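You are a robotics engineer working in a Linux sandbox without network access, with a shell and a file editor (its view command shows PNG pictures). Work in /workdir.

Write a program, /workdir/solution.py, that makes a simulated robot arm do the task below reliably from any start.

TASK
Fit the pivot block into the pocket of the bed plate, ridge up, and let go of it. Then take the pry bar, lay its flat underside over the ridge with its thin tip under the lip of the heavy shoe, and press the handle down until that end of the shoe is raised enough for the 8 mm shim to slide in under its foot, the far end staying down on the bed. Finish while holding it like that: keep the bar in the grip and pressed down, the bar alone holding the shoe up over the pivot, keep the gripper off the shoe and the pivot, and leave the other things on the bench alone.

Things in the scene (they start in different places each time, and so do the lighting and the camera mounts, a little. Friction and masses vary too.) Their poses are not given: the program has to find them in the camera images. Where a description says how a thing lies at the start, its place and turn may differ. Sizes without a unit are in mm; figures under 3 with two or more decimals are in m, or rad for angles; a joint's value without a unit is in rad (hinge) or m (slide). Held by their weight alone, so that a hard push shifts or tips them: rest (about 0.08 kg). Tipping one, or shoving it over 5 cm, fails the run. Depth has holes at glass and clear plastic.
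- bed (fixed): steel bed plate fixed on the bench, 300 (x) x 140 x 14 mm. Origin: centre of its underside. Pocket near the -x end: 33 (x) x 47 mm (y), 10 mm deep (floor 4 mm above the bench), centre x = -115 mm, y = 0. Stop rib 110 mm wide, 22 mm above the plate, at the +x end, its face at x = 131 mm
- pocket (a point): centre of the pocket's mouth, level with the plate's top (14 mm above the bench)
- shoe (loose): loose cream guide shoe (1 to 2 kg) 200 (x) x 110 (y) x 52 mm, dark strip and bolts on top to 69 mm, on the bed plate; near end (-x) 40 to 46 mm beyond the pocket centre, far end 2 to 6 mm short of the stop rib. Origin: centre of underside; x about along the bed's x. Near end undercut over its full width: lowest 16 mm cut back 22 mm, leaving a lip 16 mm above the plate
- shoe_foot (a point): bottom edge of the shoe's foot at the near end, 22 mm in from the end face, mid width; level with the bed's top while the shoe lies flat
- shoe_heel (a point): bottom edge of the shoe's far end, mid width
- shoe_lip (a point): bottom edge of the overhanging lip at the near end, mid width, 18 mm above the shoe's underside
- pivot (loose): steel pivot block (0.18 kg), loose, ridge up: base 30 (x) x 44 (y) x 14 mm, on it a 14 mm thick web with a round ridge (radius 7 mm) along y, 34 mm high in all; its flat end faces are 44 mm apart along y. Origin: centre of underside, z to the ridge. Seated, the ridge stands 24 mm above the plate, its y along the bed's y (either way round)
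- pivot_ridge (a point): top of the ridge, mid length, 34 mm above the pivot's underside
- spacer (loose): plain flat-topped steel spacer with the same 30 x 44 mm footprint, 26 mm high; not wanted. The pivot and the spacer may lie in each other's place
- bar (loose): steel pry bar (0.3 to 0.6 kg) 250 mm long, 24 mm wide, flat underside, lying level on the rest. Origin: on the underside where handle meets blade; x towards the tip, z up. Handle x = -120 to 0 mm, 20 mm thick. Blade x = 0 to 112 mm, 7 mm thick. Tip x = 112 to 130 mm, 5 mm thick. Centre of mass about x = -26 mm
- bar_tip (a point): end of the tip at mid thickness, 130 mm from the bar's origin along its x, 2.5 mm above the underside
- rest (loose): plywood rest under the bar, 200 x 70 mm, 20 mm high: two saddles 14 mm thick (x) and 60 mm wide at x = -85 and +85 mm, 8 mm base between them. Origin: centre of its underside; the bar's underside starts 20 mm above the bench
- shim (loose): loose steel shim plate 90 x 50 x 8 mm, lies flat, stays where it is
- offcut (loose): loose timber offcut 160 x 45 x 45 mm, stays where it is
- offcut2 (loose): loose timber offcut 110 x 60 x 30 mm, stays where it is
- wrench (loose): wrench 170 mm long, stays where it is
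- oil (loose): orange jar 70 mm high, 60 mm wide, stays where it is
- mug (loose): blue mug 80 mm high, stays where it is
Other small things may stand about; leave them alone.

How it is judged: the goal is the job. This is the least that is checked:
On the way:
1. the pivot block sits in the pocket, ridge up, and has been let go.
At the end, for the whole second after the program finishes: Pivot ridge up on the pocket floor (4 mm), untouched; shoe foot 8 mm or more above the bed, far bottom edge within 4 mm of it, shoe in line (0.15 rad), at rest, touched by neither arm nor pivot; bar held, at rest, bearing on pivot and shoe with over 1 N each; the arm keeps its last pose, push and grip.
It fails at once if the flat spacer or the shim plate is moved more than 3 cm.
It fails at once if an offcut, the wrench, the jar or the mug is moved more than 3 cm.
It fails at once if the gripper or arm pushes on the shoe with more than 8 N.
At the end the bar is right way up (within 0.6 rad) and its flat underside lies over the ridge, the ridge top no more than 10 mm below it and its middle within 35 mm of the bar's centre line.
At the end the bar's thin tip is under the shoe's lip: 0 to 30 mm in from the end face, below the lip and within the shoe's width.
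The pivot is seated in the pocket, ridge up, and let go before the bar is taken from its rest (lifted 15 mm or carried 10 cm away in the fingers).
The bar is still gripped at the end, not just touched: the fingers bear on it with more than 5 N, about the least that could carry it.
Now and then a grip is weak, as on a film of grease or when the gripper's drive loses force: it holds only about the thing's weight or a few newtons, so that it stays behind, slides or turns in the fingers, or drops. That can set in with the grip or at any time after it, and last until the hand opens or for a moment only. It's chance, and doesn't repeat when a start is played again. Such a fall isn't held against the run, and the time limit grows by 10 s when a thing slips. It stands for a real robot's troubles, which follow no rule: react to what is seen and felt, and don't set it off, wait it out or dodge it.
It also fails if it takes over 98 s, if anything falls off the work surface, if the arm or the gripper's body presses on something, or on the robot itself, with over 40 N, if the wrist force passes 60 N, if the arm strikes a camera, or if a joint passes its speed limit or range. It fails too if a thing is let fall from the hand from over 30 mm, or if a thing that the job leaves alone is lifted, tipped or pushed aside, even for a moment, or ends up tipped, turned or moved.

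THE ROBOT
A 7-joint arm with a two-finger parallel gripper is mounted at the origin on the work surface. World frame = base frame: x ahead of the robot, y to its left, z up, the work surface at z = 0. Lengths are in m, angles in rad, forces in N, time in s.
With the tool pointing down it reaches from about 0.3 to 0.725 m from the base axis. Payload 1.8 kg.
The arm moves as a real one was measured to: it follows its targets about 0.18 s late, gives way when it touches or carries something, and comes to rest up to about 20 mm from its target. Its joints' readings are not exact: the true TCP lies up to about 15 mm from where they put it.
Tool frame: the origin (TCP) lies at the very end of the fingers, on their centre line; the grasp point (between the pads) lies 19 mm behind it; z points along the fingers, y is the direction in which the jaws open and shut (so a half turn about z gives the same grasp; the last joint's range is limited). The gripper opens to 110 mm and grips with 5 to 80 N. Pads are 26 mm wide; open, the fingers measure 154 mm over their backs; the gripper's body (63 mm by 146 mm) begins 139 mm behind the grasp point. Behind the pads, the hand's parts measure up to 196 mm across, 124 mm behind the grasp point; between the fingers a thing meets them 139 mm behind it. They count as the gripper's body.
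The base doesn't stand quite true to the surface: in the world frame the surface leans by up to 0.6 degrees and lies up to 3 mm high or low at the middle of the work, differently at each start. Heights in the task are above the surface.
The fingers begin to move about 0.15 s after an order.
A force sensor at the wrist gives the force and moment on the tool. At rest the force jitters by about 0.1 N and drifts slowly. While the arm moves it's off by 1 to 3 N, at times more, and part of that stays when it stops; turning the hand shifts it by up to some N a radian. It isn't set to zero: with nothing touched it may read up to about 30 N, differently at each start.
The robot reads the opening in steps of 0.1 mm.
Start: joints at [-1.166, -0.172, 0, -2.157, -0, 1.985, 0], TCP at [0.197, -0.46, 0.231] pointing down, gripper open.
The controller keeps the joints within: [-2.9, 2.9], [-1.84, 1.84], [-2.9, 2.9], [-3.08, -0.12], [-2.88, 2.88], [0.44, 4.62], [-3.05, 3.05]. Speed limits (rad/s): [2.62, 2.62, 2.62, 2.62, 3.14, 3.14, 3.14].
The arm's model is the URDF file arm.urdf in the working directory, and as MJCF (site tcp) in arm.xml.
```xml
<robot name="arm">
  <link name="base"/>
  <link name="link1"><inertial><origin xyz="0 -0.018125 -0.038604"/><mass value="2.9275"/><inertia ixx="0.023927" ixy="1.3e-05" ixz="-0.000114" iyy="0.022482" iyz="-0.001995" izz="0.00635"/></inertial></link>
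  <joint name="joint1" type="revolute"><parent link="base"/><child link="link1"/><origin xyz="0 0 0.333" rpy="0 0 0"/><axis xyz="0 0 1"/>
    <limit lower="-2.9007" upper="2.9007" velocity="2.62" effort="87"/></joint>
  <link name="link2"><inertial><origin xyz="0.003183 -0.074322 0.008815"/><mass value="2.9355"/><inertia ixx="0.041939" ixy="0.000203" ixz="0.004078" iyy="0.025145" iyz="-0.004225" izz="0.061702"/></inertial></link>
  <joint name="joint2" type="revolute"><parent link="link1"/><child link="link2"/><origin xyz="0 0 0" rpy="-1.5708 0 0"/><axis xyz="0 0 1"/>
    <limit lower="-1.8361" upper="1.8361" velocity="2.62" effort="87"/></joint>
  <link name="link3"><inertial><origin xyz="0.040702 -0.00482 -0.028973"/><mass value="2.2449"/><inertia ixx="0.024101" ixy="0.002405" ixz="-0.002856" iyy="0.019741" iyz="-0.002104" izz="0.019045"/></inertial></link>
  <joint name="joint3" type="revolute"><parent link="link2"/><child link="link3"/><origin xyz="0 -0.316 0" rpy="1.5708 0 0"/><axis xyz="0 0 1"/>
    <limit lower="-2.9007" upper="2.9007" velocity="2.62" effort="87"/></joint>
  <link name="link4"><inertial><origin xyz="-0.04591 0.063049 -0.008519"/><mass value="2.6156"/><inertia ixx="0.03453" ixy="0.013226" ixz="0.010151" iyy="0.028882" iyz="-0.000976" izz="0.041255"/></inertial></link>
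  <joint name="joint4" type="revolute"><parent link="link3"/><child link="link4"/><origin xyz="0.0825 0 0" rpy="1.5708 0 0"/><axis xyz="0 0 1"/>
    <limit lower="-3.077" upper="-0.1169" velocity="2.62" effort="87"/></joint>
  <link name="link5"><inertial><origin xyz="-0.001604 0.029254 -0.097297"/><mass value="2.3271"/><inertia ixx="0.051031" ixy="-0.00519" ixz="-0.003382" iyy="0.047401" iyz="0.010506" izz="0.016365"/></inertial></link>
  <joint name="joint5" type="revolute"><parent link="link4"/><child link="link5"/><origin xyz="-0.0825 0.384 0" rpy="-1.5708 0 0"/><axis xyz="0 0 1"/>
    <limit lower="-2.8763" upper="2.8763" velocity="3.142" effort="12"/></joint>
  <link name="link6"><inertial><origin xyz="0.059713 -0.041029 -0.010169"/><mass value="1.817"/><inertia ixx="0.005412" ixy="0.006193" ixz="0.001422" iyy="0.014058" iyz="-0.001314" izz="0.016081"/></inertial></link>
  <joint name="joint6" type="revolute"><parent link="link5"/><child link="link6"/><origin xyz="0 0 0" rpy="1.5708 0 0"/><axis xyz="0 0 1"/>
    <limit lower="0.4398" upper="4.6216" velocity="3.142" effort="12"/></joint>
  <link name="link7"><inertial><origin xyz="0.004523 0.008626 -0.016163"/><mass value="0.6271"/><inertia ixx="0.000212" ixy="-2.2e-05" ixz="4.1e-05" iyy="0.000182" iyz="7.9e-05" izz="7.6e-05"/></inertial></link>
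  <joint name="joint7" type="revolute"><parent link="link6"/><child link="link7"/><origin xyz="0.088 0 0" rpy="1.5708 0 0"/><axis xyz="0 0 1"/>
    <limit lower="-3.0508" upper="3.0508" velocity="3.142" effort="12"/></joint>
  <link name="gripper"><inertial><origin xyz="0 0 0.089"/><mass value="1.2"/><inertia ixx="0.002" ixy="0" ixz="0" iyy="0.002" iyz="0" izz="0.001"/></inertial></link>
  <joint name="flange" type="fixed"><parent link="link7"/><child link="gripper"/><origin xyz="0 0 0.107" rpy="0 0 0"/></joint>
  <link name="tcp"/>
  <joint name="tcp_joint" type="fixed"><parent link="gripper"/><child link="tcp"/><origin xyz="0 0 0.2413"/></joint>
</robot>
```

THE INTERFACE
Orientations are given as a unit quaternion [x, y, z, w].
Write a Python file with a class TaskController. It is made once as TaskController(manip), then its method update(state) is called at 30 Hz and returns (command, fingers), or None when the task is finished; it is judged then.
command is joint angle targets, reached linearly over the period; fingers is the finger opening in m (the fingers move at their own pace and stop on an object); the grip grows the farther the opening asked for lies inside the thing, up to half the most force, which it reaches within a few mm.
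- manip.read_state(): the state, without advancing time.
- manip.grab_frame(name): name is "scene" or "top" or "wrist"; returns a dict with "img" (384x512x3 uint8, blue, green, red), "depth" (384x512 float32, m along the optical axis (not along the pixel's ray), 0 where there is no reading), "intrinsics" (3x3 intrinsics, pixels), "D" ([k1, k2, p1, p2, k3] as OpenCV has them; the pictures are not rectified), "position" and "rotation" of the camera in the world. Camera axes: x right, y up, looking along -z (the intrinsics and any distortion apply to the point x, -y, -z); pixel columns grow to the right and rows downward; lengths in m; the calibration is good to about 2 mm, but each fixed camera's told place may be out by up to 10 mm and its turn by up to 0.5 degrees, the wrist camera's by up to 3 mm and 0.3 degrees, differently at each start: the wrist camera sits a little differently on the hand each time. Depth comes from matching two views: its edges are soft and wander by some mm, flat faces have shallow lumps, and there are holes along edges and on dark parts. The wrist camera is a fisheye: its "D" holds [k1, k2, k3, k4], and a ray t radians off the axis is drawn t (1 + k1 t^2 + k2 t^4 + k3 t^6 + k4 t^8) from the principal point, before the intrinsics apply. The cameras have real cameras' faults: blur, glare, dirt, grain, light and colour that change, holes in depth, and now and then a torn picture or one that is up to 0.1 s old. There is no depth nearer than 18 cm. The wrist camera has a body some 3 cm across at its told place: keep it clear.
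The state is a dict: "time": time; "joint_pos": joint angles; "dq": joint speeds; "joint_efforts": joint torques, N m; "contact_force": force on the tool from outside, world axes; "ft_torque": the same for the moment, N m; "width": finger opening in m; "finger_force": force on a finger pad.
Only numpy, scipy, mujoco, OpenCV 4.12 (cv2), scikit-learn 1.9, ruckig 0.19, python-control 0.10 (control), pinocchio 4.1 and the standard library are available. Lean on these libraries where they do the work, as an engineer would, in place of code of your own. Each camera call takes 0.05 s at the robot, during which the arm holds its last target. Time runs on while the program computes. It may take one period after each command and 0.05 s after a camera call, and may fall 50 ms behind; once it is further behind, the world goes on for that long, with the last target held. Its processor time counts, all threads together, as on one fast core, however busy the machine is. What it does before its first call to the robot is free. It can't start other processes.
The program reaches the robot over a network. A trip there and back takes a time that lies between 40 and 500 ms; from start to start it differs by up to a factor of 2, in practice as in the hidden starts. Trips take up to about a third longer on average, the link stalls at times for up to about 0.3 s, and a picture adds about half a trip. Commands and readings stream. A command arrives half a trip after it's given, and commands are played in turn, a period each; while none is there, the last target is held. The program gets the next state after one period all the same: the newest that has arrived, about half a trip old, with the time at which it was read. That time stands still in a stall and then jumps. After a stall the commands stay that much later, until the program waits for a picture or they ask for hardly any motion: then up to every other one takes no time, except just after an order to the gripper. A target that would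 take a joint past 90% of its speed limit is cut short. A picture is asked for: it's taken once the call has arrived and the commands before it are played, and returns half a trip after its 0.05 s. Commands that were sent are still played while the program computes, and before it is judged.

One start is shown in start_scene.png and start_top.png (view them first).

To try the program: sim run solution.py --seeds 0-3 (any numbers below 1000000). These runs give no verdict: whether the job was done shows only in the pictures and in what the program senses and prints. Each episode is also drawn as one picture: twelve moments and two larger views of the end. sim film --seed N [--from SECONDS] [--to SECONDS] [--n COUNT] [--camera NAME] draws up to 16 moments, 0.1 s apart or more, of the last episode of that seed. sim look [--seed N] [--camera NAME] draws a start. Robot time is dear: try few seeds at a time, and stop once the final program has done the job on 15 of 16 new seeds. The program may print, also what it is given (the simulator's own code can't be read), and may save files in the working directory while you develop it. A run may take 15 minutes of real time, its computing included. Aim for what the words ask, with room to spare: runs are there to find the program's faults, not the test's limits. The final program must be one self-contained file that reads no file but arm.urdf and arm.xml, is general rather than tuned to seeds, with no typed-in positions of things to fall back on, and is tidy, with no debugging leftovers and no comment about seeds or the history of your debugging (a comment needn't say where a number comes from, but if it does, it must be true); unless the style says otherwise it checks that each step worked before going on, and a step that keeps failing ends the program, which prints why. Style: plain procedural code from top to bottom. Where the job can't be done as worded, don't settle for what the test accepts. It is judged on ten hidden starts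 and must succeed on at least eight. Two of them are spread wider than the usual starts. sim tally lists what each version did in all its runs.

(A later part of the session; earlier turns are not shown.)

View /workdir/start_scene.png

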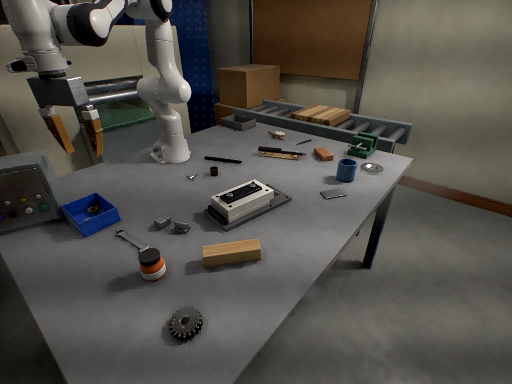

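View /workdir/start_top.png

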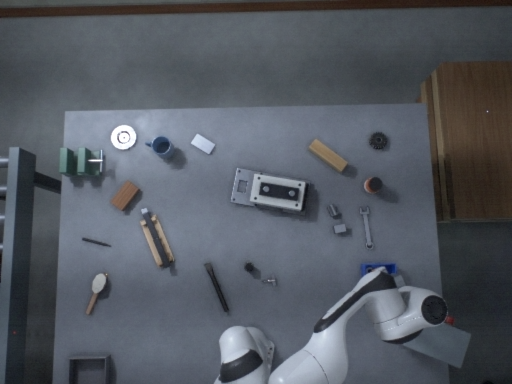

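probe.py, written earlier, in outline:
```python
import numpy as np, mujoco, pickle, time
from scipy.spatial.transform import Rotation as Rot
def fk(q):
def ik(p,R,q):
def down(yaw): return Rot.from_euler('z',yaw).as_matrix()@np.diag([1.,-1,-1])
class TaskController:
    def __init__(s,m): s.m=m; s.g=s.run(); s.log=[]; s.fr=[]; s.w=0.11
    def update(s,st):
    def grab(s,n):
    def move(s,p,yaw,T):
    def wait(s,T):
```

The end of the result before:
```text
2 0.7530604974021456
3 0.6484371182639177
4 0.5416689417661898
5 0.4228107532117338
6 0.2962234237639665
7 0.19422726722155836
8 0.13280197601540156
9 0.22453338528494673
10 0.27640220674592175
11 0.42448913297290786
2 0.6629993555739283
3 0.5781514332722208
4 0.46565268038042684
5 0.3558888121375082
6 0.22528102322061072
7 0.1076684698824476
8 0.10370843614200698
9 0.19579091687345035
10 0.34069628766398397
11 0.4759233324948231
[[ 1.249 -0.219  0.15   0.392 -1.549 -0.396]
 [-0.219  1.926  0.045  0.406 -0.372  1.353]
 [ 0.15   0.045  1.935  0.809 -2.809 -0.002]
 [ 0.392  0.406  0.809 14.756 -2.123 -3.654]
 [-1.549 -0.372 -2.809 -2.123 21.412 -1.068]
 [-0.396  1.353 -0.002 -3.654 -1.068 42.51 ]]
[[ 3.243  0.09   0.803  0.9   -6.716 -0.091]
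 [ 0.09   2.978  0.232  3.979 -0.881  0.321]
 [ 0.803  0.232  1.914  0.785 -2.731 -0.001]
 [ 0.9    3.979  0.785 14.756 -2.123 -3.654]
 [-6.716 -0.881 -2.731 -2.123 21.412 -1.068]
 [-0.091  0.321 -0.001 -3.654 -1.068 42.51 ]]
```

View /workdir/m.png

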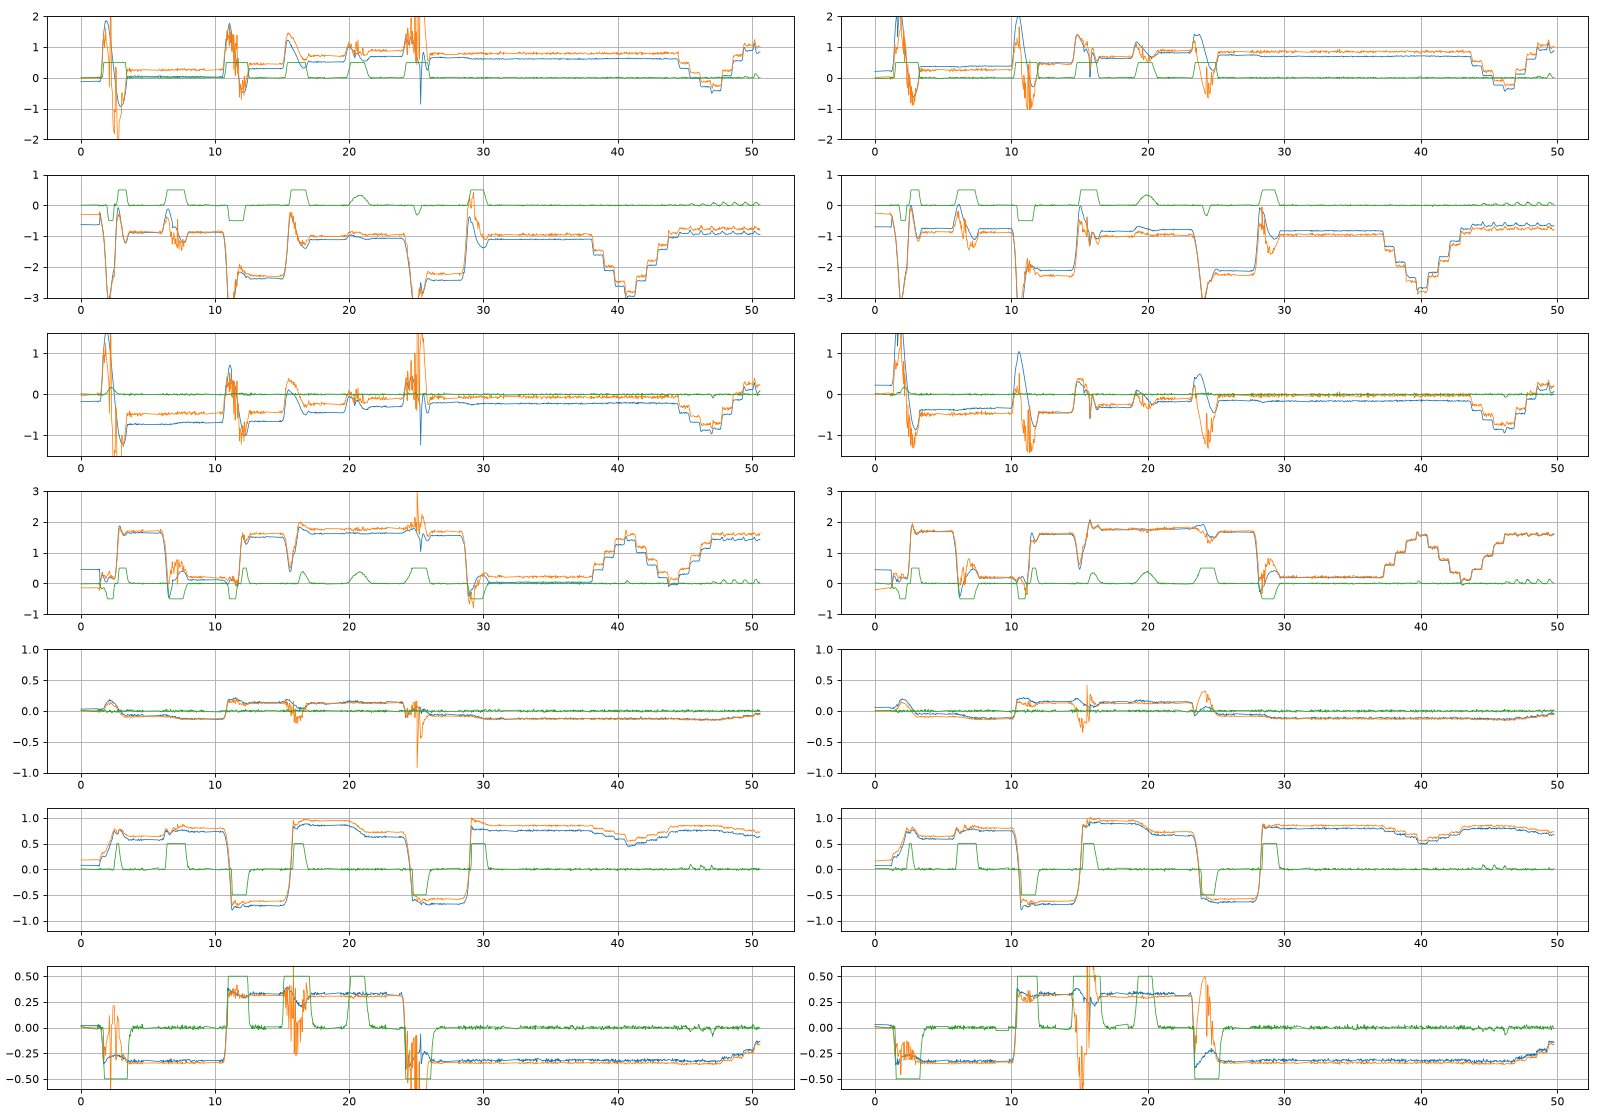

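```bash
cd /workdir; cat > a5.py <<'E'
import pickle,glob,numpy as np,cv2
from probe import *
np.set_printoptions(precision=4,suppress=True,linewidth=200)
def cloud(f):
    K=np.array(f['intrinsics']);v,u=np.mgrid[:384,:512]; px=np.stack([u,v],-1).reshape(-1,1,2).astype(float)
    n=(cv2.fisheye.undistortPoints(px,K,np.array(f['D'])) if len(f['D'])==4 else cv2.undistortPoints(px,K,np.array(f['D']))).reshape(-1,2)
    d=f['depth'].ravel(); P=np.c_[n[:,0],-n[:,1],-np.ones(len(n))]*d[:,None]
    return (P@Rot.from_quat(f['rotation']).as_matrix().T+f['position']).reshape(384,512,3)
def plane(P,ok):
    Q=P[ok&(abs(P[...,2])<.04)&(P[...,0]>.2)&(P[...,0]<.8)&(abs(P[...,1])<.55)]; A=np.c_[Q[:,0]-.5,Q[:,1],np.ones(len(Q))]; c=np.array([0,0,np.median(Q[:,2])])
    for t in (.012,.008,.005,.004,.003):
        m=abs(A@c-Q[:,2])<t; c=np.linalg.lstsq(A[m],Q[m,2],rcond=None)[0]
    return c,np.std((A@c-Q[:,2])[abs(A@c-Q[:,2])<.008])
def hm(f):
    P=cloud(f); c,s=plane(P,f['depth']>0); print(f['name'],c,s)
    h=P[...,2]-c[0]*(P[...,0]-.5)-c[1]*P[...,1]-c[2]
    im=cv2.applyColorMap(np.clip((h+.008)*255/.06,0,255).astype('u1'),cv2.COLORMAP_TURBO); im[f['depth']==0]=0
    return im
if __name__=='__main__':
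  rows=[]
  for fn in sorted(glob.glob('data/probe*')):
    log,fr=pickle.load(open(fn,'rb'))
    I=[hm(f) for f in fr if f['name']=='wrist'][1:15:2]
    r=lambda im:cv2.resize(im[110:302,110:402],(768,512),interpolation=0)
    rows.append(np.hstack([r(hm(fr[0])),r(hm(fr[1]))]))
    hm(fr[3])
  rows.append(np.hstack([I[1],I[3],I[6]]))
  cv2.imwrite('m.png',np.vstack(rows))
E
python a5.py
```

View /workdir/m.png

```text
wrist [-0.0125 -0.0229 -0.0161] 0.001935669249450471
wrist [ 0.0104 -0.0239 -0.0054] 0.0012821225455432578
wrist [ 0.0104 -0.0238 -0.0054] 0.0012840587553206776
wrist [ 0.0115 -0.0221 -0.0047] 0.0012193721004828662
wrist [ 0.0115 -0.022  -0.0047] 0.001232836958830882
wrist [ 0.0225 -0.0152  0.0019] 0.0014393902020001874
wrist [ 0.0226 -0.0152  0.0019] 0.0014433209898649902
wrist [ 0.021  -0.0085  0.0034] 0.001476035587447636
wrist [ 0.021  -0.0084  0.0034] 0.0014792693076046404
wrist [ 0.0224 -0.0064  0.0039] 0.0015532189951313388
wrist [ 0.0224 -0.0063  0.0039] 0.0015717074164791778
wrist [ 0.0302 -0.0029  0.006 ] 0.0014932015329600409
wrist [ 0.0302 -0.0029  0.006 ] 0.0014985511321207235
wrist [ 0.0294 -0.0017  0.0059] 0.0015884264706870581
wrist [ 0.0294 -0.0017  0.0059] 0.001577123461276963
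wrist [ 0.0293 -0.0017  0.0059] 0.0016219598232907152
wrist [ 0.0292 -0.0017  0.0059] 0.0016193846948153333
wrist [ 0.0293 -0.0017  0.0059] 0.001630540075692029
top [0.0052 0.008  0.0084] 0.003949398534522939
top [0.0047 0.0084 0.0085] 0.003967041035834217
scene [0.002  0.0156 0.0012] 0.0024564344747058098
wrist [-0.0204 -0.0279 -0.0118] 0.0019685417279294818
wrist [-0.0007 -0.0278 -0.0021] 0.0013736077030523262
wrist [-0.0008 -0.0278 -0.0021] 0.0013829562064639818
wrist [ 0.0004 -0.026  -0.0015] 0.0013514920551157845
wrist [ 0.0003 -0.026  -0.0015] 0.0013536960447372976
wrist [ 0.0109 -0.0194  0.0044] 0.001420362552637942
wrist [ 0.0109 -0.0194  0.0044] 0.0014287721987644505
wrist [ 0.0142 -0.0142  0.0056] 0.0016156039782264124
wrist [ 0.0142 -0.0143  0.0056] 0.0015990734716843313
wrist [ 0.0156 -0.0123  0.0061] 0.0016030888525740904
wrist [ 0.0155 -0.0121  0.0061] 0.0016223673277064514
wrist [ 0.0186 -0.007   0.0076] 0.0014784358216817044
wrist [ 0.0187 -0.007   0.0076] 0.0014749387670364657
wrist [ 0.0178 -0.0057  0.0073] 0.0016026760156121079
wrist [ 0.0179 -0.0058  0.0073] 0.0016206795529666459
wrist [ 0.0177 -0.0058  0.0073] 0.0016166665680233997
wrist [ 0.0178 -0.0057  0.0073] 0.0015985625629486074
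wrist [ 0.0177 -0.0057  0.0073] 0.001611859240480424
top [-0.0083  0.0069 -0.0018] 0.0040002446988663
top [-0.0062  0.0066 -0.0018] 0.004008680870508747
scene [-0.0081  0.0042 -0.0014] 0.002527936012074098
```

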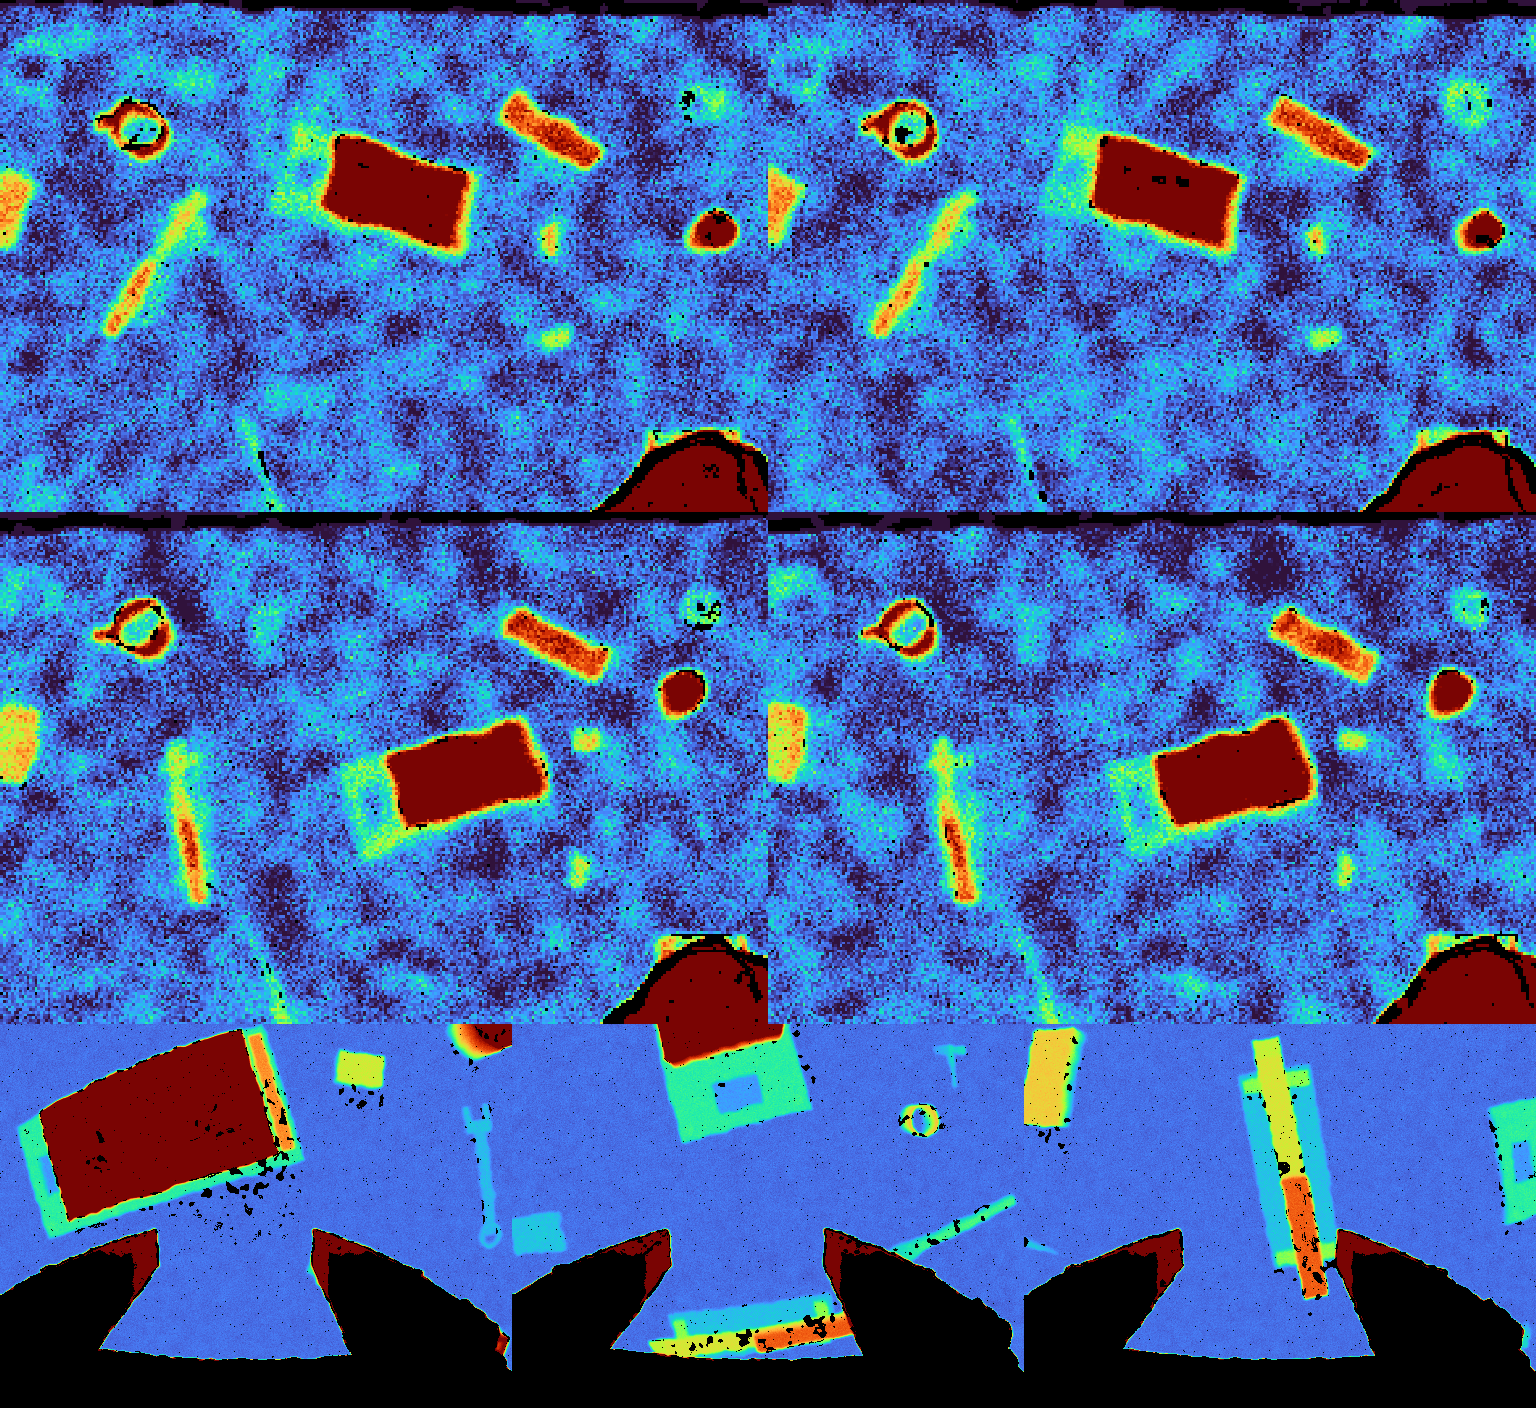

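```bash
cd /workdir; cat > probe2.py <<'E'
import numpy as np, mujoco, pickle
E
sed -n '2,200p' probe.py | sed '/def run(s)/,$d' >> probe2.py; cat >> probe2.py <<'E'
    def run(s):
        Kq=np.diag([40,30,50,25,35,25,10.]);Kx=np.diag([400,400,400,15,15,15.]);Dq=np.diag([4,6,5,5,3,2,1.]);Dx=np.diag([37,37,37,2,2,2.])
        s.q=np.array(s.st['joint_pos']); s.marks=[]
        for p,yaw in [((.38,-.2,.2),0),((.66,0,.2),-1.),((.5,.15,.16),-1.57)]:
            yield from s.move(p,yaw,2)
            q0=s.q.copy()
            for i in range(270):
                t=i/30; s.q=q0+np.array([.06,.05,.06,.06,.09,.09,.1])*np.sin(2*np.pi*t*np.array([2,3,2,2,3,2,3])/9)*np.array([1,1,-1,1,1,-1,1]); yield s.q,s.w
            s.q=q0
        F=np.array([.8,.85,.7,.8,.6,.75,.33]); B=np.array([0,-1.7,0,.9,0,.1,0])
        J=np.zeros((6,7)); k=0; p=np.array([.5,.15,.16]); ref=[]
        n0=len(s.log)
        for amp,pat,ff in [(0,[0],1),(1,[1,1,-1,-1],0),(1.5,[1,1,-1,-1],0),(1.,[1,1,-1,-1],.6),(.6,[1,1,-1,-1],.8),(1.3,[1,-1],.6)]:
            for d in [(0,0,-.03),(.002,0,0),(0,.002,0),(-.002,-.002,0),(0,0,.03)]:
                p0=p.copy(); p=p+d
                for i in range(54):
                    u=min(1,(i+1)/24); u=u**3*(10-15*u+6*u*u); q=ik(p0+(p-p0)*u,down(-1.57),s.q); v=(q-s.q)*30; s.q=q
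                    fk(q); mujoco.mj_comPos(M,D); mujoco.mj_jacBody(M,D,J[:3],J[3:],8); k+=1
                    tau=B+(Dq+J.T@Dx@J)@v+F*(ff*np.tanh(v/.003)+amp*pat[k%len(pat)])
                    ref.append(q); yield q+np.linalg.solve(Kq+J.T@Kx@J,tau),s.w
        pickle.dump((s.log,n0,ref),open('data/id.pkl','wb'))
E
sim run probe2.py --seeds 3; cat > a6.py <<'E'
import pickle,numpy as np
from probe import *
import matplotlib; matplotlib.use('Agg'); import matplotlib.pyplot as plt
np.set_printoptions(precision=3,suppress=True,linewidth=200)
log,n0,ref=pickle.load(open('data/id.pkl','rb'))
t=np.array([l[0]['time'] for l in log]); q=np.array([l[0]['joint_pos'] for l in log]); qt=np.array([l[1] for l in log]); tau=np.array([l[0]['joint_efforts'] for l in log]);dq=np.array([l[0]['dq'] for l in log])
def grav(q):
    D.qpos[:]=q; D.qvel[:]=0; mujoco.mj_forward(M,D); return D.qfrc_bias.copy()
g=np.array([grav(x) for x in q])
fig,ax=plt.subplots(6,4,figsize=(20,14)); gs=ax[0,0].get_gridspec()
for j in range(7):
    for k in range(3):
        sl=slice(k*330+80,k*330+330); ax.flat[j].plot(dq[sl,j],(tau-g)[sl,j],'.',ms=3)
        m=np.zeros(len(t),bool); m[sl]=1; m&=abs(dq[:,j])>.02
        print(j+1,k,np.linalg.lstsq(np.c_[np.ones(m.sum()),np.sign(dq[m,j]),dq[m,j],np.gradient(dq[:,j])[m]*30],(tau-g)[m,j],rcond=None)[0], g[m,j].mean().round(2))
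    ax.flat[j].grid()
P=np.array([fk(x)[0] for x in q[n0:]]); Pr=np.array([fk(x)[0] for x in ref]); 
for r in range(2,6):
    for a in ax[r]: a.remove()
    a=fig.add_subplot(gs[r,:]); 
    if r<4: a.plot((P[:,r-2]-Pr[0,r-2])*1e3); a.plot((Pr[:,r-2]-Pr[0,r-2])*1e3); a.set_ylim(-4,5)
    elif r==4: a.plot((P[8:,2]-Pr[:-8,2])*1e3); a.set_ylim(-5,5)
    else: a.plot([l[0]['contact_force']-log[n0][0]['contact_force'] for l in log[n0:]])
    a.set_xticks(np.arange(7)*270); a.grid()
plt.tight_layout(); plt.savefig('m.png',dpi=90)
E
python a6.py
```

View /workdir/m.png

```text
seed 3: ran (88.61 s)
  peaks (forces smoothed over 0.04 s; joint_speed as a share of its limit): {'wrist_N': 2.24, 'joint_speed': 0.44}
seed 3 drawn, picture: /workdir/pics/film_3_3.png
1 run
1 0 [-0.17   0.805 -0.223  0.176] 0.0
1 1 [-0.107  0.819 -0.763  0.471] 0.0
1 2 [ 0.18   0.808 -0.24   0.222] 0.0
2 0 [-1.783  0.823  0.298  1.415] -20.16
2 1 [-2.531  1.115 -0.665  2.112] -44.82
2 2 [-2.256  0.979 -0.055  1.701] -31.0
3 0 [-0.503  0.881 -0.139  0.265] -0.3
3 1 [-0.039  0.891 -0.077 -0.162] 0.31
3 2 [ 0.038  0.909 -0.619  0.169] -0.02
4 0 [ 0.787  0.748 -0.03   0.764] 24.66
4 1 [0.982 0.658 1.264 0.52 ] 25.15
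4 2 [0.83  0.687 0.652 0.66 ] 23.97
5 0 [ 0.111  0.931 -0.4    0.041] 0.71
5 1 [ 0.25   0.926 -0.384  0.046] 0.74
5 2 [ 0.191  0.912 -0.28   0.071] 0.69
6 0 [-0.018  0.747 -0.194  0.007] 2.65
6 1 [ 0.059  0.739 -0.027  0.041] 2.57
6 2 [ 0.147  0.746 -0.156  0.016] 2.53
7 0 [ 0.001  0.331 -0.081  0.032] 0.0
7 1 [ 0.004  0.331 -0.075  0.031] 0.0
7 2 [ 0.001  0.328 -0.073  0.03 ] 0.0
```

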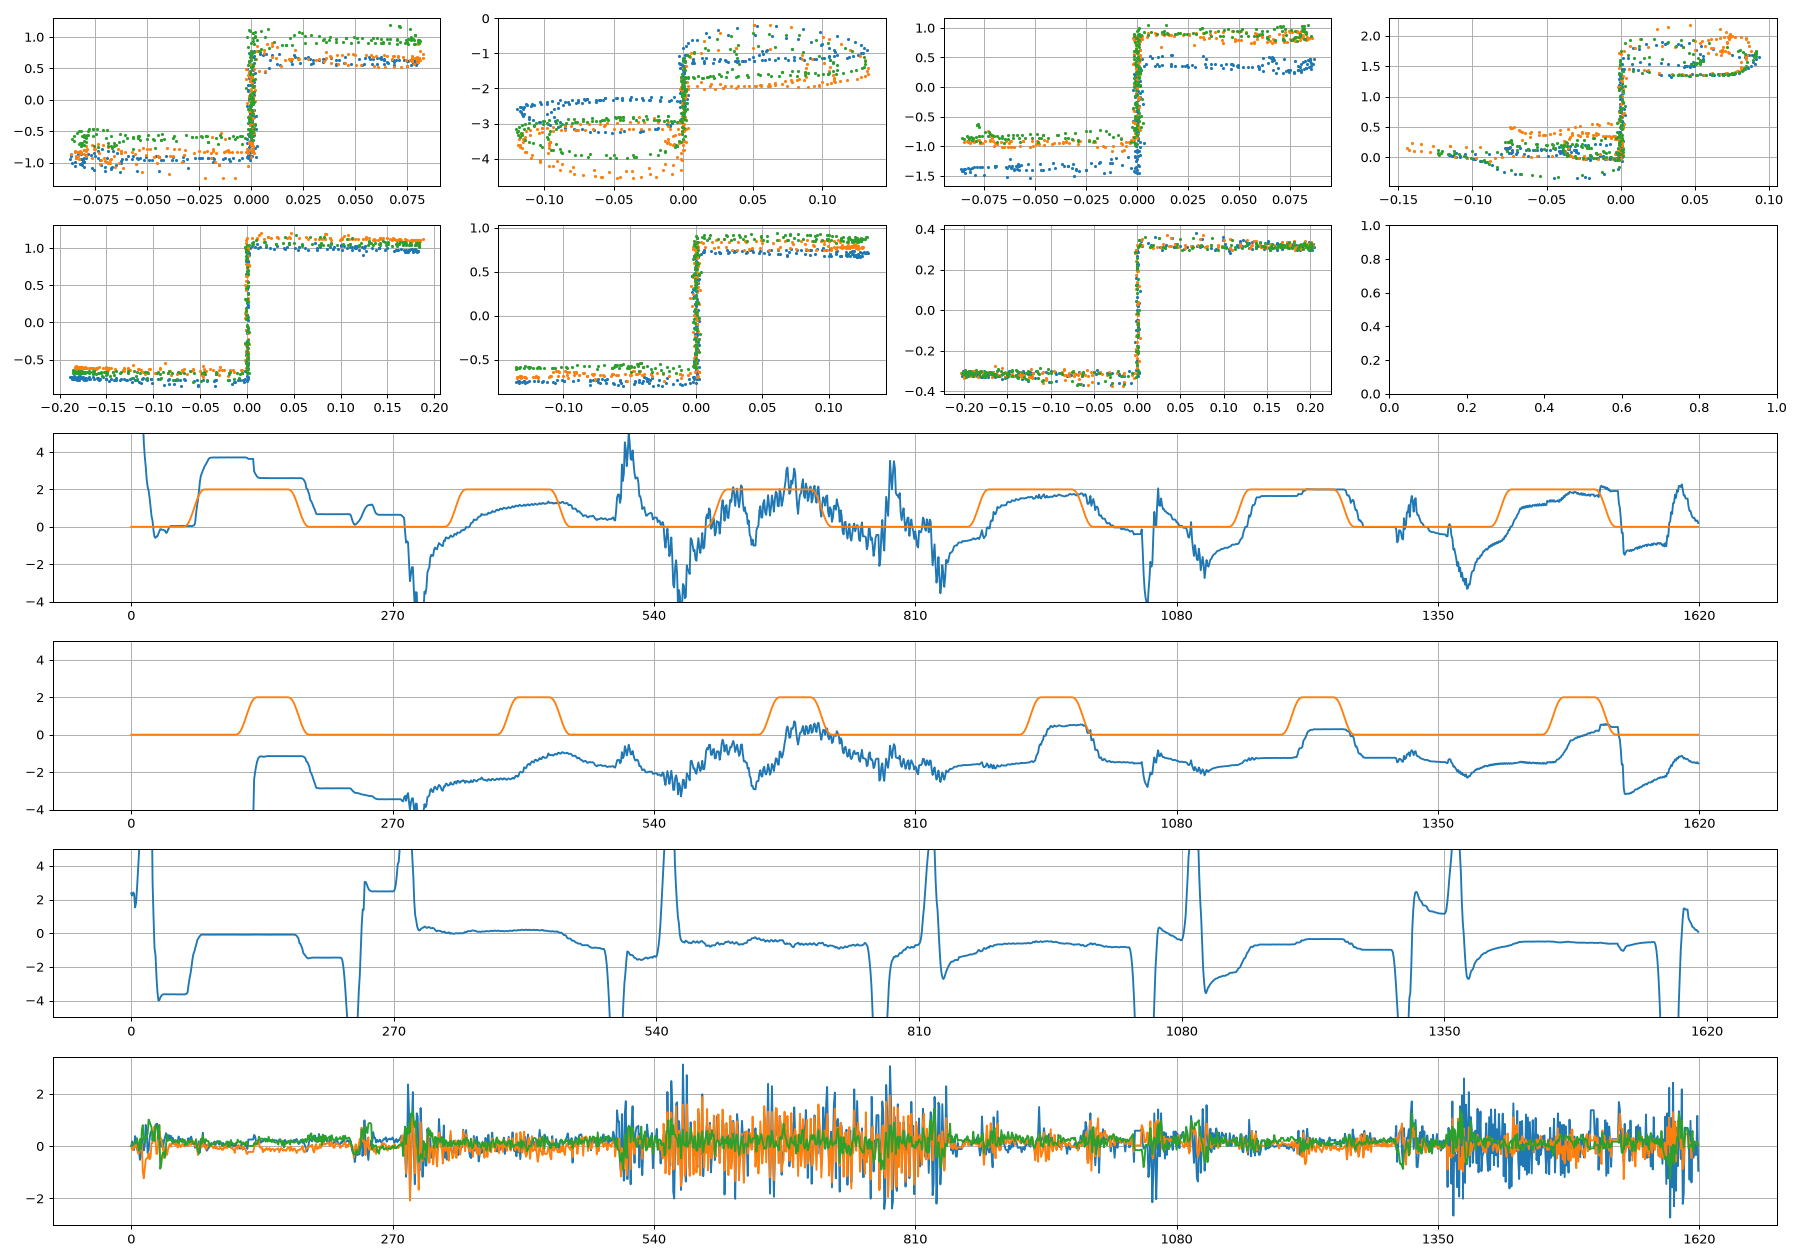

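```bash
cd /workdir; cat > a7.py <<'E'
from a5 import *
import matplotlib; matplotlib.use('Agg'); import matplotlib.pyplot as plt
fig,ax=plt.subplots(4,3,figsize=(20,16))
for k,fn in enumerate(sorted(glob.glob('data/probe*'))):
    log,fr=pickle.load(open(fn,'rb'))
    W=[f for f in fr if f['name']=='wrist']
    for i,f in enumerate([W[0],W[-3]]):
        ax[2*k+i,0].imshow(f['img'][...,::-1]); ax[2*k+i,0].set_xlim(120,370); ax[2*k+i,0].set_ylim(300,190)
    Q=[]
    for f in W[:15]:
        p,R=fk(f['st']['joint_pos']); P=(cloud(f)[f['depth']>0]-p)@R; Q.append(P[P[:,2]<.02]*1e3)
    Q=np.vstack(Q)[::3]
    ax[2*k,1].scatter(Q[:,1],Q[:,0],c=Q[:,2],s=1); ax[2*k,2].scatter(Q[:,1],Q[:,2],c=Q[:,0],s=1); ax[2*k+1,1].scatter(Q[:,2],Q[:,0],c=abs(Q[:,1]),s=1)
    ax[2*k+1,2].imshow(W[0]['depth'],vmin=.17,vmax=.26);ax[2*k+1,2].set_xlim(120,370); ax[2*k+1,2].set_ylim(300,190)
    for a in ax[2*k,1],ax[2*k,2],ax[2*k+1,1]: a.grid()
plt.tight_layout(); plt.savefig('m.png',dpi=90)
f=W[0];p,R=fk(f['st']['joint_pos']);np.set_printoptions(precision=6);print(R.T@(f['position']-p),Rot.from_matrix(R.T@Rot.from_quat(f['rotation']).as_matrix()).as_quat(), f.keys())
E
python a7.py
cat > a8.py <<'E'
import pickle,numpy as np
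from probe import *
np.set_printoptions(precision=3,suppress=True,linewidth=200)
log,n0,ref=pickle.load(open('data/id.pkl','rb'))
t=np.array([l[0]['time'] for l in log]); q=np.array([l[0]['joint_pos'] for l in log]); qt=np.array([l[1] for l in log]); tau=np.array([l[0]['joint_efforts'] for l in log]);dq=np.array([l[0]['dq'] for l in log])
Kq=np.diag([40,30,50,25,35,25,10.]);Kx=np.diag([400,400,400,15,15,15.]);Dq=np.diag([4,6,5,5,3,2,1.]);Dx=np.diag([37,37,37,2,2,2.])
from scipy.signal import savgol_filter
dd=savgol_filter(dq,9,2,deriv=1,axis=0)*30
J=np.zeros((6,7)); rows=[]
for i in range(n0):
    D.qpos[:]=q[i];D.qvel[:]=0;mujoco.mj_forward(M,D);mujoco.mj_jacBody(M,D,J[:3],J[3:],8); Ma=np.zeros(7); mujoco.mj_mulM(M,D,Ma,dd[i].copy())
    rows.append((J.copy(),Ma,D.qfrc_bias.copy()))
for k in range(3):
  I=np.arange(k*330+85,k*330+330); res=[]
  for lag in range(5,16):
    T=np.array([(Kq+rows[i][0].T@Kx@rows[i][0])@(qt[i-lag]-q[i])-(Dq+rows[i][0].T@Dx@rows[i][0])@dq[i] for i in I])
    res.append((np.std(T-tau[I]+[rows[i][2] for i in I],0).sum(),lag,T))
  e,lag,T=min(res,key=lambda r:r[0]); print(lag,e,(T-tau[I]+[rows[i][2] for i in I]).mean(0)); T=T-[rows[i][1] for i in I]
  X=[]
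  for j in range(7):
    m=abs(dq[I,j])>.02; X.append(np.linalg.lstsq(np.c_[np.ones(m.sum()),np.sign(dq[I,j][m])],T[m,j],rcond=None)[0])
  print(np.array(X).T,'\n g',np.mean([rows[i][2] for i in I],0),'\n Jz',np.mean([rows[i][0][2] for i in I],0),'\n q',q[I].mean(0))
E
python a8.py
```

View /workdir/m.png

```text
[ 0.067275  0.012368 -0.220738] [0.703622 0.703029 0.072486 0.073567] dict_keys(['img', 'depth', 'intrinsics', 'D', 'position', 'rotation', 'name', 'st', 'st0'])
11 0.8709862524081934 [ 0.115  0.282  0.256  0.123  0.009  0.1   -0.006]
[[-0.056 -1.507 -0.228  0.877  0.118  0.092 -0.01 ]
 [ 0.768  0.828  0.94   0.596  0.833  0.741  0.293]] 
 g [  0.    -20.163  -0.307  24.7     0.711   2.65    0.001] 
 Jz [ 0.    -0.431  0.     0.462  0.     0.087  0.   ] 
 q [-0.483 -0.349  0.    -2.426 -0.     2.066 -0.48 ]
14 2.2665067721206555 [ 0.096  0.568  0.007 -0.027  0.066  0.092  0.031]
[[-0.051 -1.992 -0.018  0.93   0.312  0.209  0.031]
 [ 0.801  1.19   0.944  0.7    0.841  0.723  0.299]] 
 g [  0.    -44.799   0.301  25.168   0.735   2.576   0.001] 
 Jz [ 0.    -0.662 -0.     0.475 -0.     0.087  0.   ] 
 q [ 0.003  0.356 -0.002 -1.574 -0.002  1.919  1.005]
13 0.8695363882974712 [-0.022  0.31  -0.007  0.205 -0.01   0.119 -0.024]
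[[ 0.157 -1.932  0.019  1.043  0.194  0.264 -0.013]
 [ 0.853  1.179  0.983  0.825  0.99   0.755  0.386]] 
 g [  0.    -31.042  -0.015  24.008   0.688   2.534  -0.   ] 
 Jz [ 0.    -0.524  0.     0.45  -0.     0.086  0.   ] 
 q [ 0.292 -0.025 -0.001 -2.194 -0.     2.154  1.867]
```

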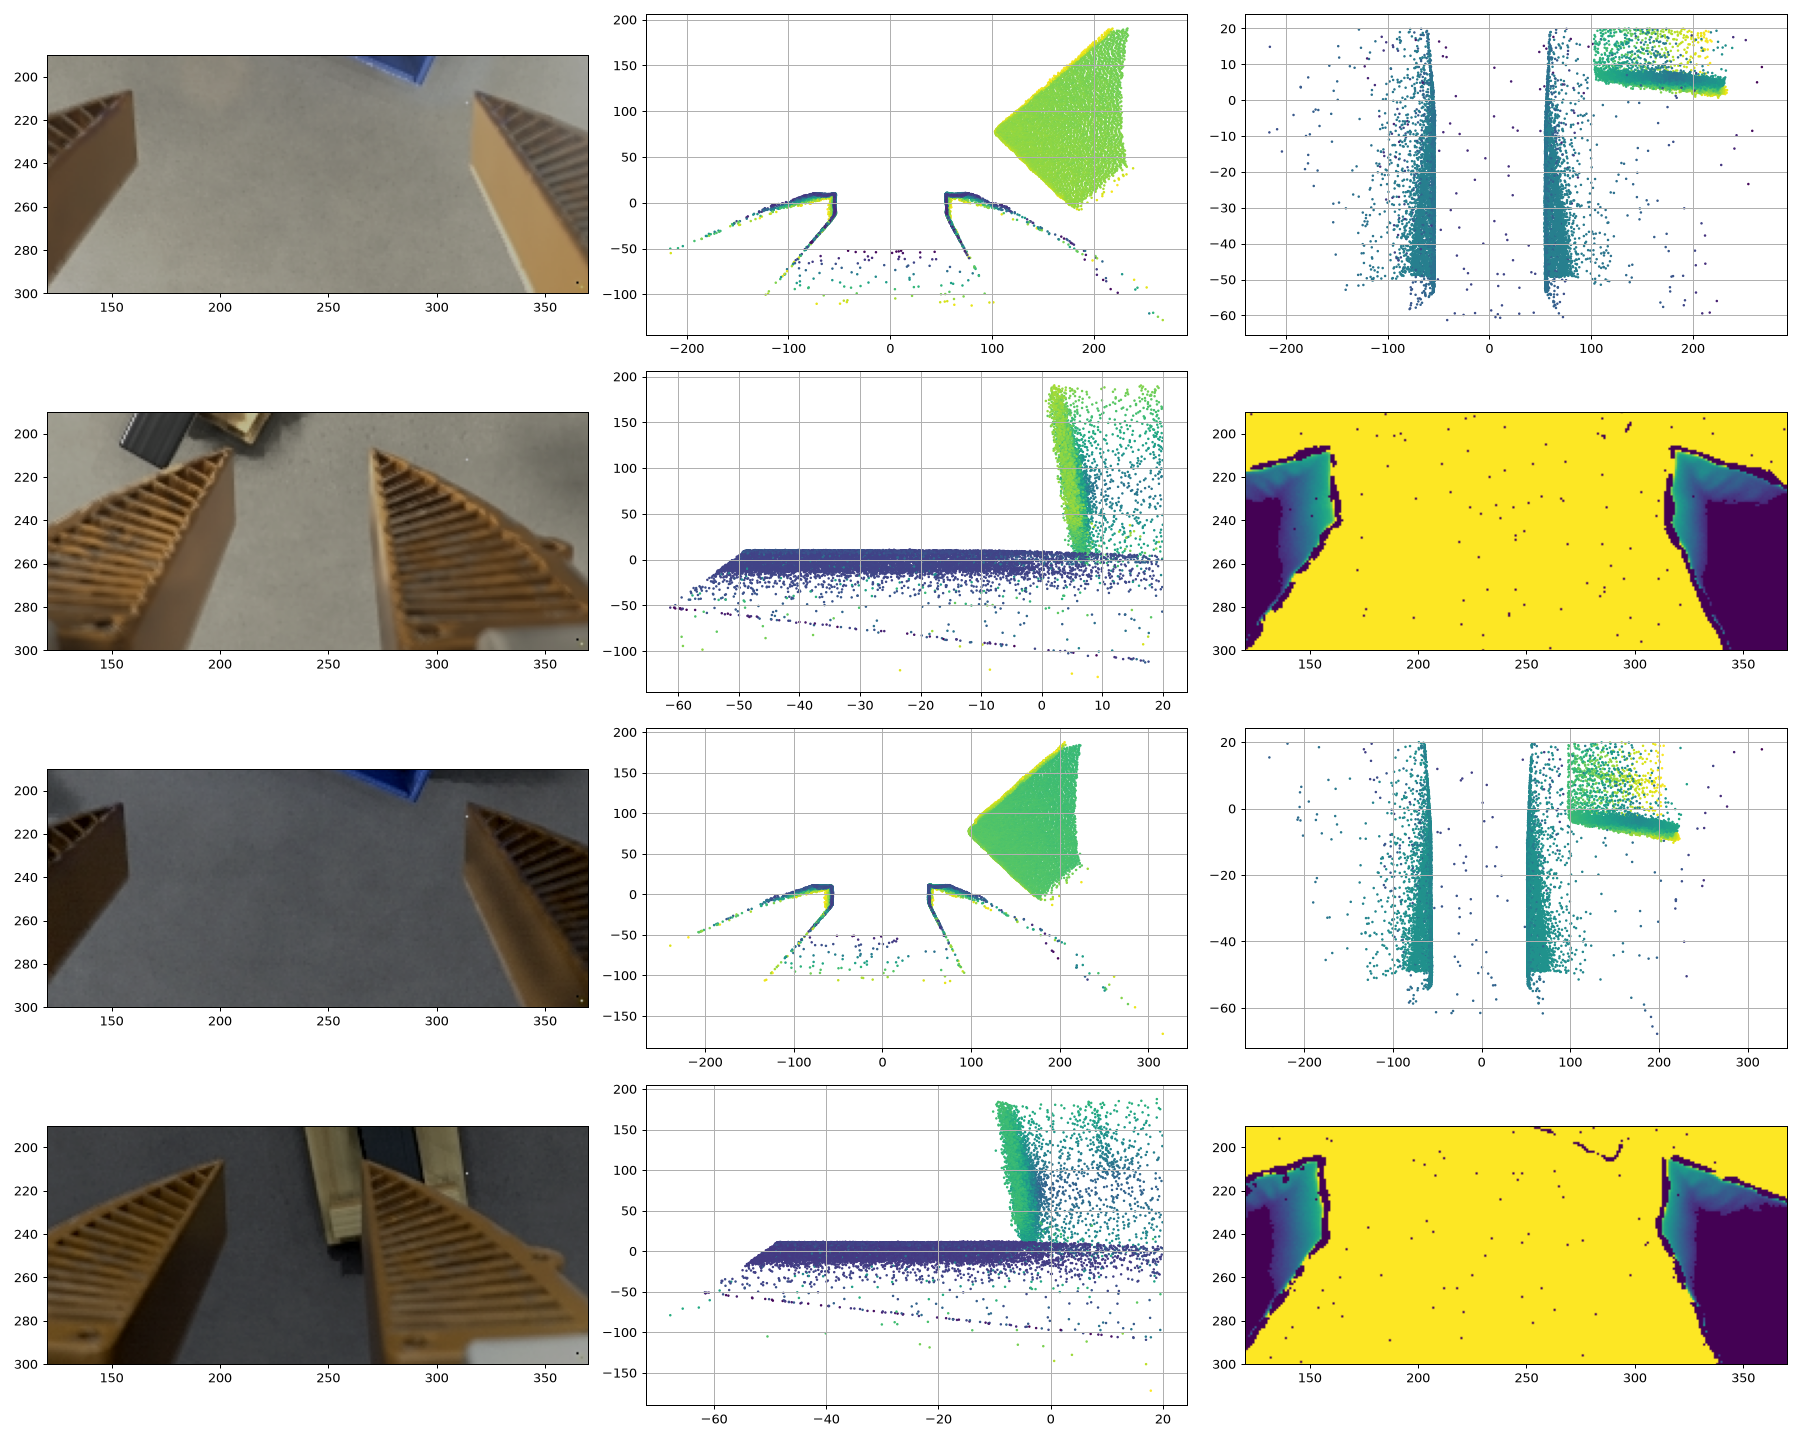

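```bash
cd /workdir; python -c "
import mujoco; print(mujoco.__version__, mujoco.mj_multiRay.__doc__)
import pickle,glob,numpy as np
from a5 import *
for fn in sorted(glob.glob('data/probe*')):
    log,fr=pickle.load(open(fn,'rb'))
    for f in [f for f in fr if f['name']=='wrist'][::2]:
        p,R=fk(f['st']['joint_pos']); P=(cloud(f)[f['depth']>0]-p)@R*1e3; w=f['st']['width']*500
        P=P[(P[:,2]>-45)&(P[:,2]<-15)]; o=[]
        for s in (1,-1):
            m=(abs(P[:,0])<6)&(abs(P[:,1]-s*w)<8); m2=(abs(P[:,0]-11)<7)&(s*P[:,1]-w>5)&(s*P[:,1]-w<14)
            o+=[np.median(P[m,1])-s*w,m.sum(),np.percentile(P[m2,0],70),m2.sum()]
        print(np.round(o,2),w)
    print([(round(l[0]['time'],2),round(l[0]['width'],4),l[2]) for l in log if 32<l[0]['time']<34][::3])
"

```

```text
3.10.0 mj_multiRay(m: mujoco._structs.MjModel, d: mujoco._structs.MjData, pnt: typing.Annotated[numpy.typing.NDArray[numpy.float64], "[3, 1]"], vec: typing.Annotated[numpy.typing.NDArray[numpy.float64], "[m, 1]"], geomgroup: typing.Annotated[numpy.typing.NDArray[numpy.uint8], "[6, 1]"] | None, flg_static: bool, bodyexclude: typing.SupportsInt | typing.SupportsIndex, geomid: typing.Annotated[numpy.typing.NDArray[numpy.int32], "[m, 1]", "flags.writeable"], dist: typing.Annotated[numpy.typing.NDArray[numpy.float64], "[m, 1]", "flags.writeable"], normal: typing.Annotated[numpy.typing.NDArray[numpy.float64], "[m, 1]", "flags.writeable"] | None, nray: typing.SupportsInt | typing.SupportsIndex, cutoff: typing.SupportsFloat | typing.SupportsIndex) -> None

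Intersect multiple rays emanating from a single point, compute normals if given. Similar semantics to mj_ray, but vec, normal and dist are arrays. Geoms further than cutoff are ignored.

[  0.65 182.     8.68 232.     0.06 269.     8.6  199.  ] 55.242
[  0.66 192.     8.96 224.     0.32 280.     8.63 182.  ] 54.994
[  0.53 182.     8.59 225.     0.25 267.     8.67 195.  ] 54.994
[  0.59 195.     8.59 214.     0.29 268.     8.81 189.  ] 54.994
[  0.48 183.     8.61 224.     0.27 280.     8.63 196.  ] 54.994
[  0.59 184.     8.63 233.     0.42 277.     8.77 195.  ] 54.994
[  0.34 183.     8.8  225.     0.1  274.     8.42 185.  ] 54.994
[  0.41 177.     8.58 234.     0.22 276.     8.63 181.  ] 54.994
[  0.38  11.     9.25 238.     0.39 111.     9.21 212.  ] 12.028
[(32.56, 0.11, 0.044), (32.67, 0.11, 0.044), (32.76, 0.11, 0.044), (32.85, 0.0985, 0.044), (32.96, 0.0584, 0.044), (33.07, 0.0455, 0.044), (33.16, 0.0443, 0.044), (33.26, 0.044, 0.044), (33.36, 0.044, 0.044), (33.46, 0.044, 0.044), (33.57, 0.044, 0.044), (33.66, 0.044, 0.044), (33.76, 0.044, 0.044), (33.86, 0.044, 0.044), (33.96, 0.044, 0.044)]
[ -2.54 189.    10.07 202.    -2.08 280.     9.52 183.  ] 55.242
[ -2.39 190.    10.21 175.    -2.28 223.     9.8  186.  ] 54.994
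[ -2.54 196.    10.14 187.    -2.31 282.     9.69 173.  ] 54.994
[ -2.68 203.     9.76 203.    -1.9  243.     9.43 195.  ] 54.994
[ -2.71 182.    10.16 168.    -2.25 269.     9.45 187.  ] 54.994
[ -3.07 198.    10.18 139.    -2.34 264.     9.26 175.  ] 54.994
[ -2.3  180.     9.93 195.    -2.28 268.     9.62 194.  ] 54.994
[ -2.56 181.    10.14 212.    -2.29 256.     9.47 182.  ] 54.994
[ -1.9    4.    10.1  213.    -2.07 126.    10.12 212.  ] 12.028
[(32.02, 0.11, 0.044), (32.12, 0.1009, 0.044), (32.23, 0.0611, 0.044), (32.33, 0.0465, 0.044), (32.43, 0.0443, 0.044), (32.52, 0.044, 0.044), (32.62, 0.044, 0.044), (32.73, 0.044, 0.044), (32.84, 0.044, 0.044), (32.94, 0.044, 0.044), (33.03, 0.044, 0.044), (33.14, 0.044, 0.044), (33.23, 0.044, 0.044), (33.56, 0.044, 0.024), (33.66, 0.044, 0.024), (33.74, 0.044, 0.024), (33.84, 0.0392, 0.024), (33.92, 0.0267, 0.024)]
```

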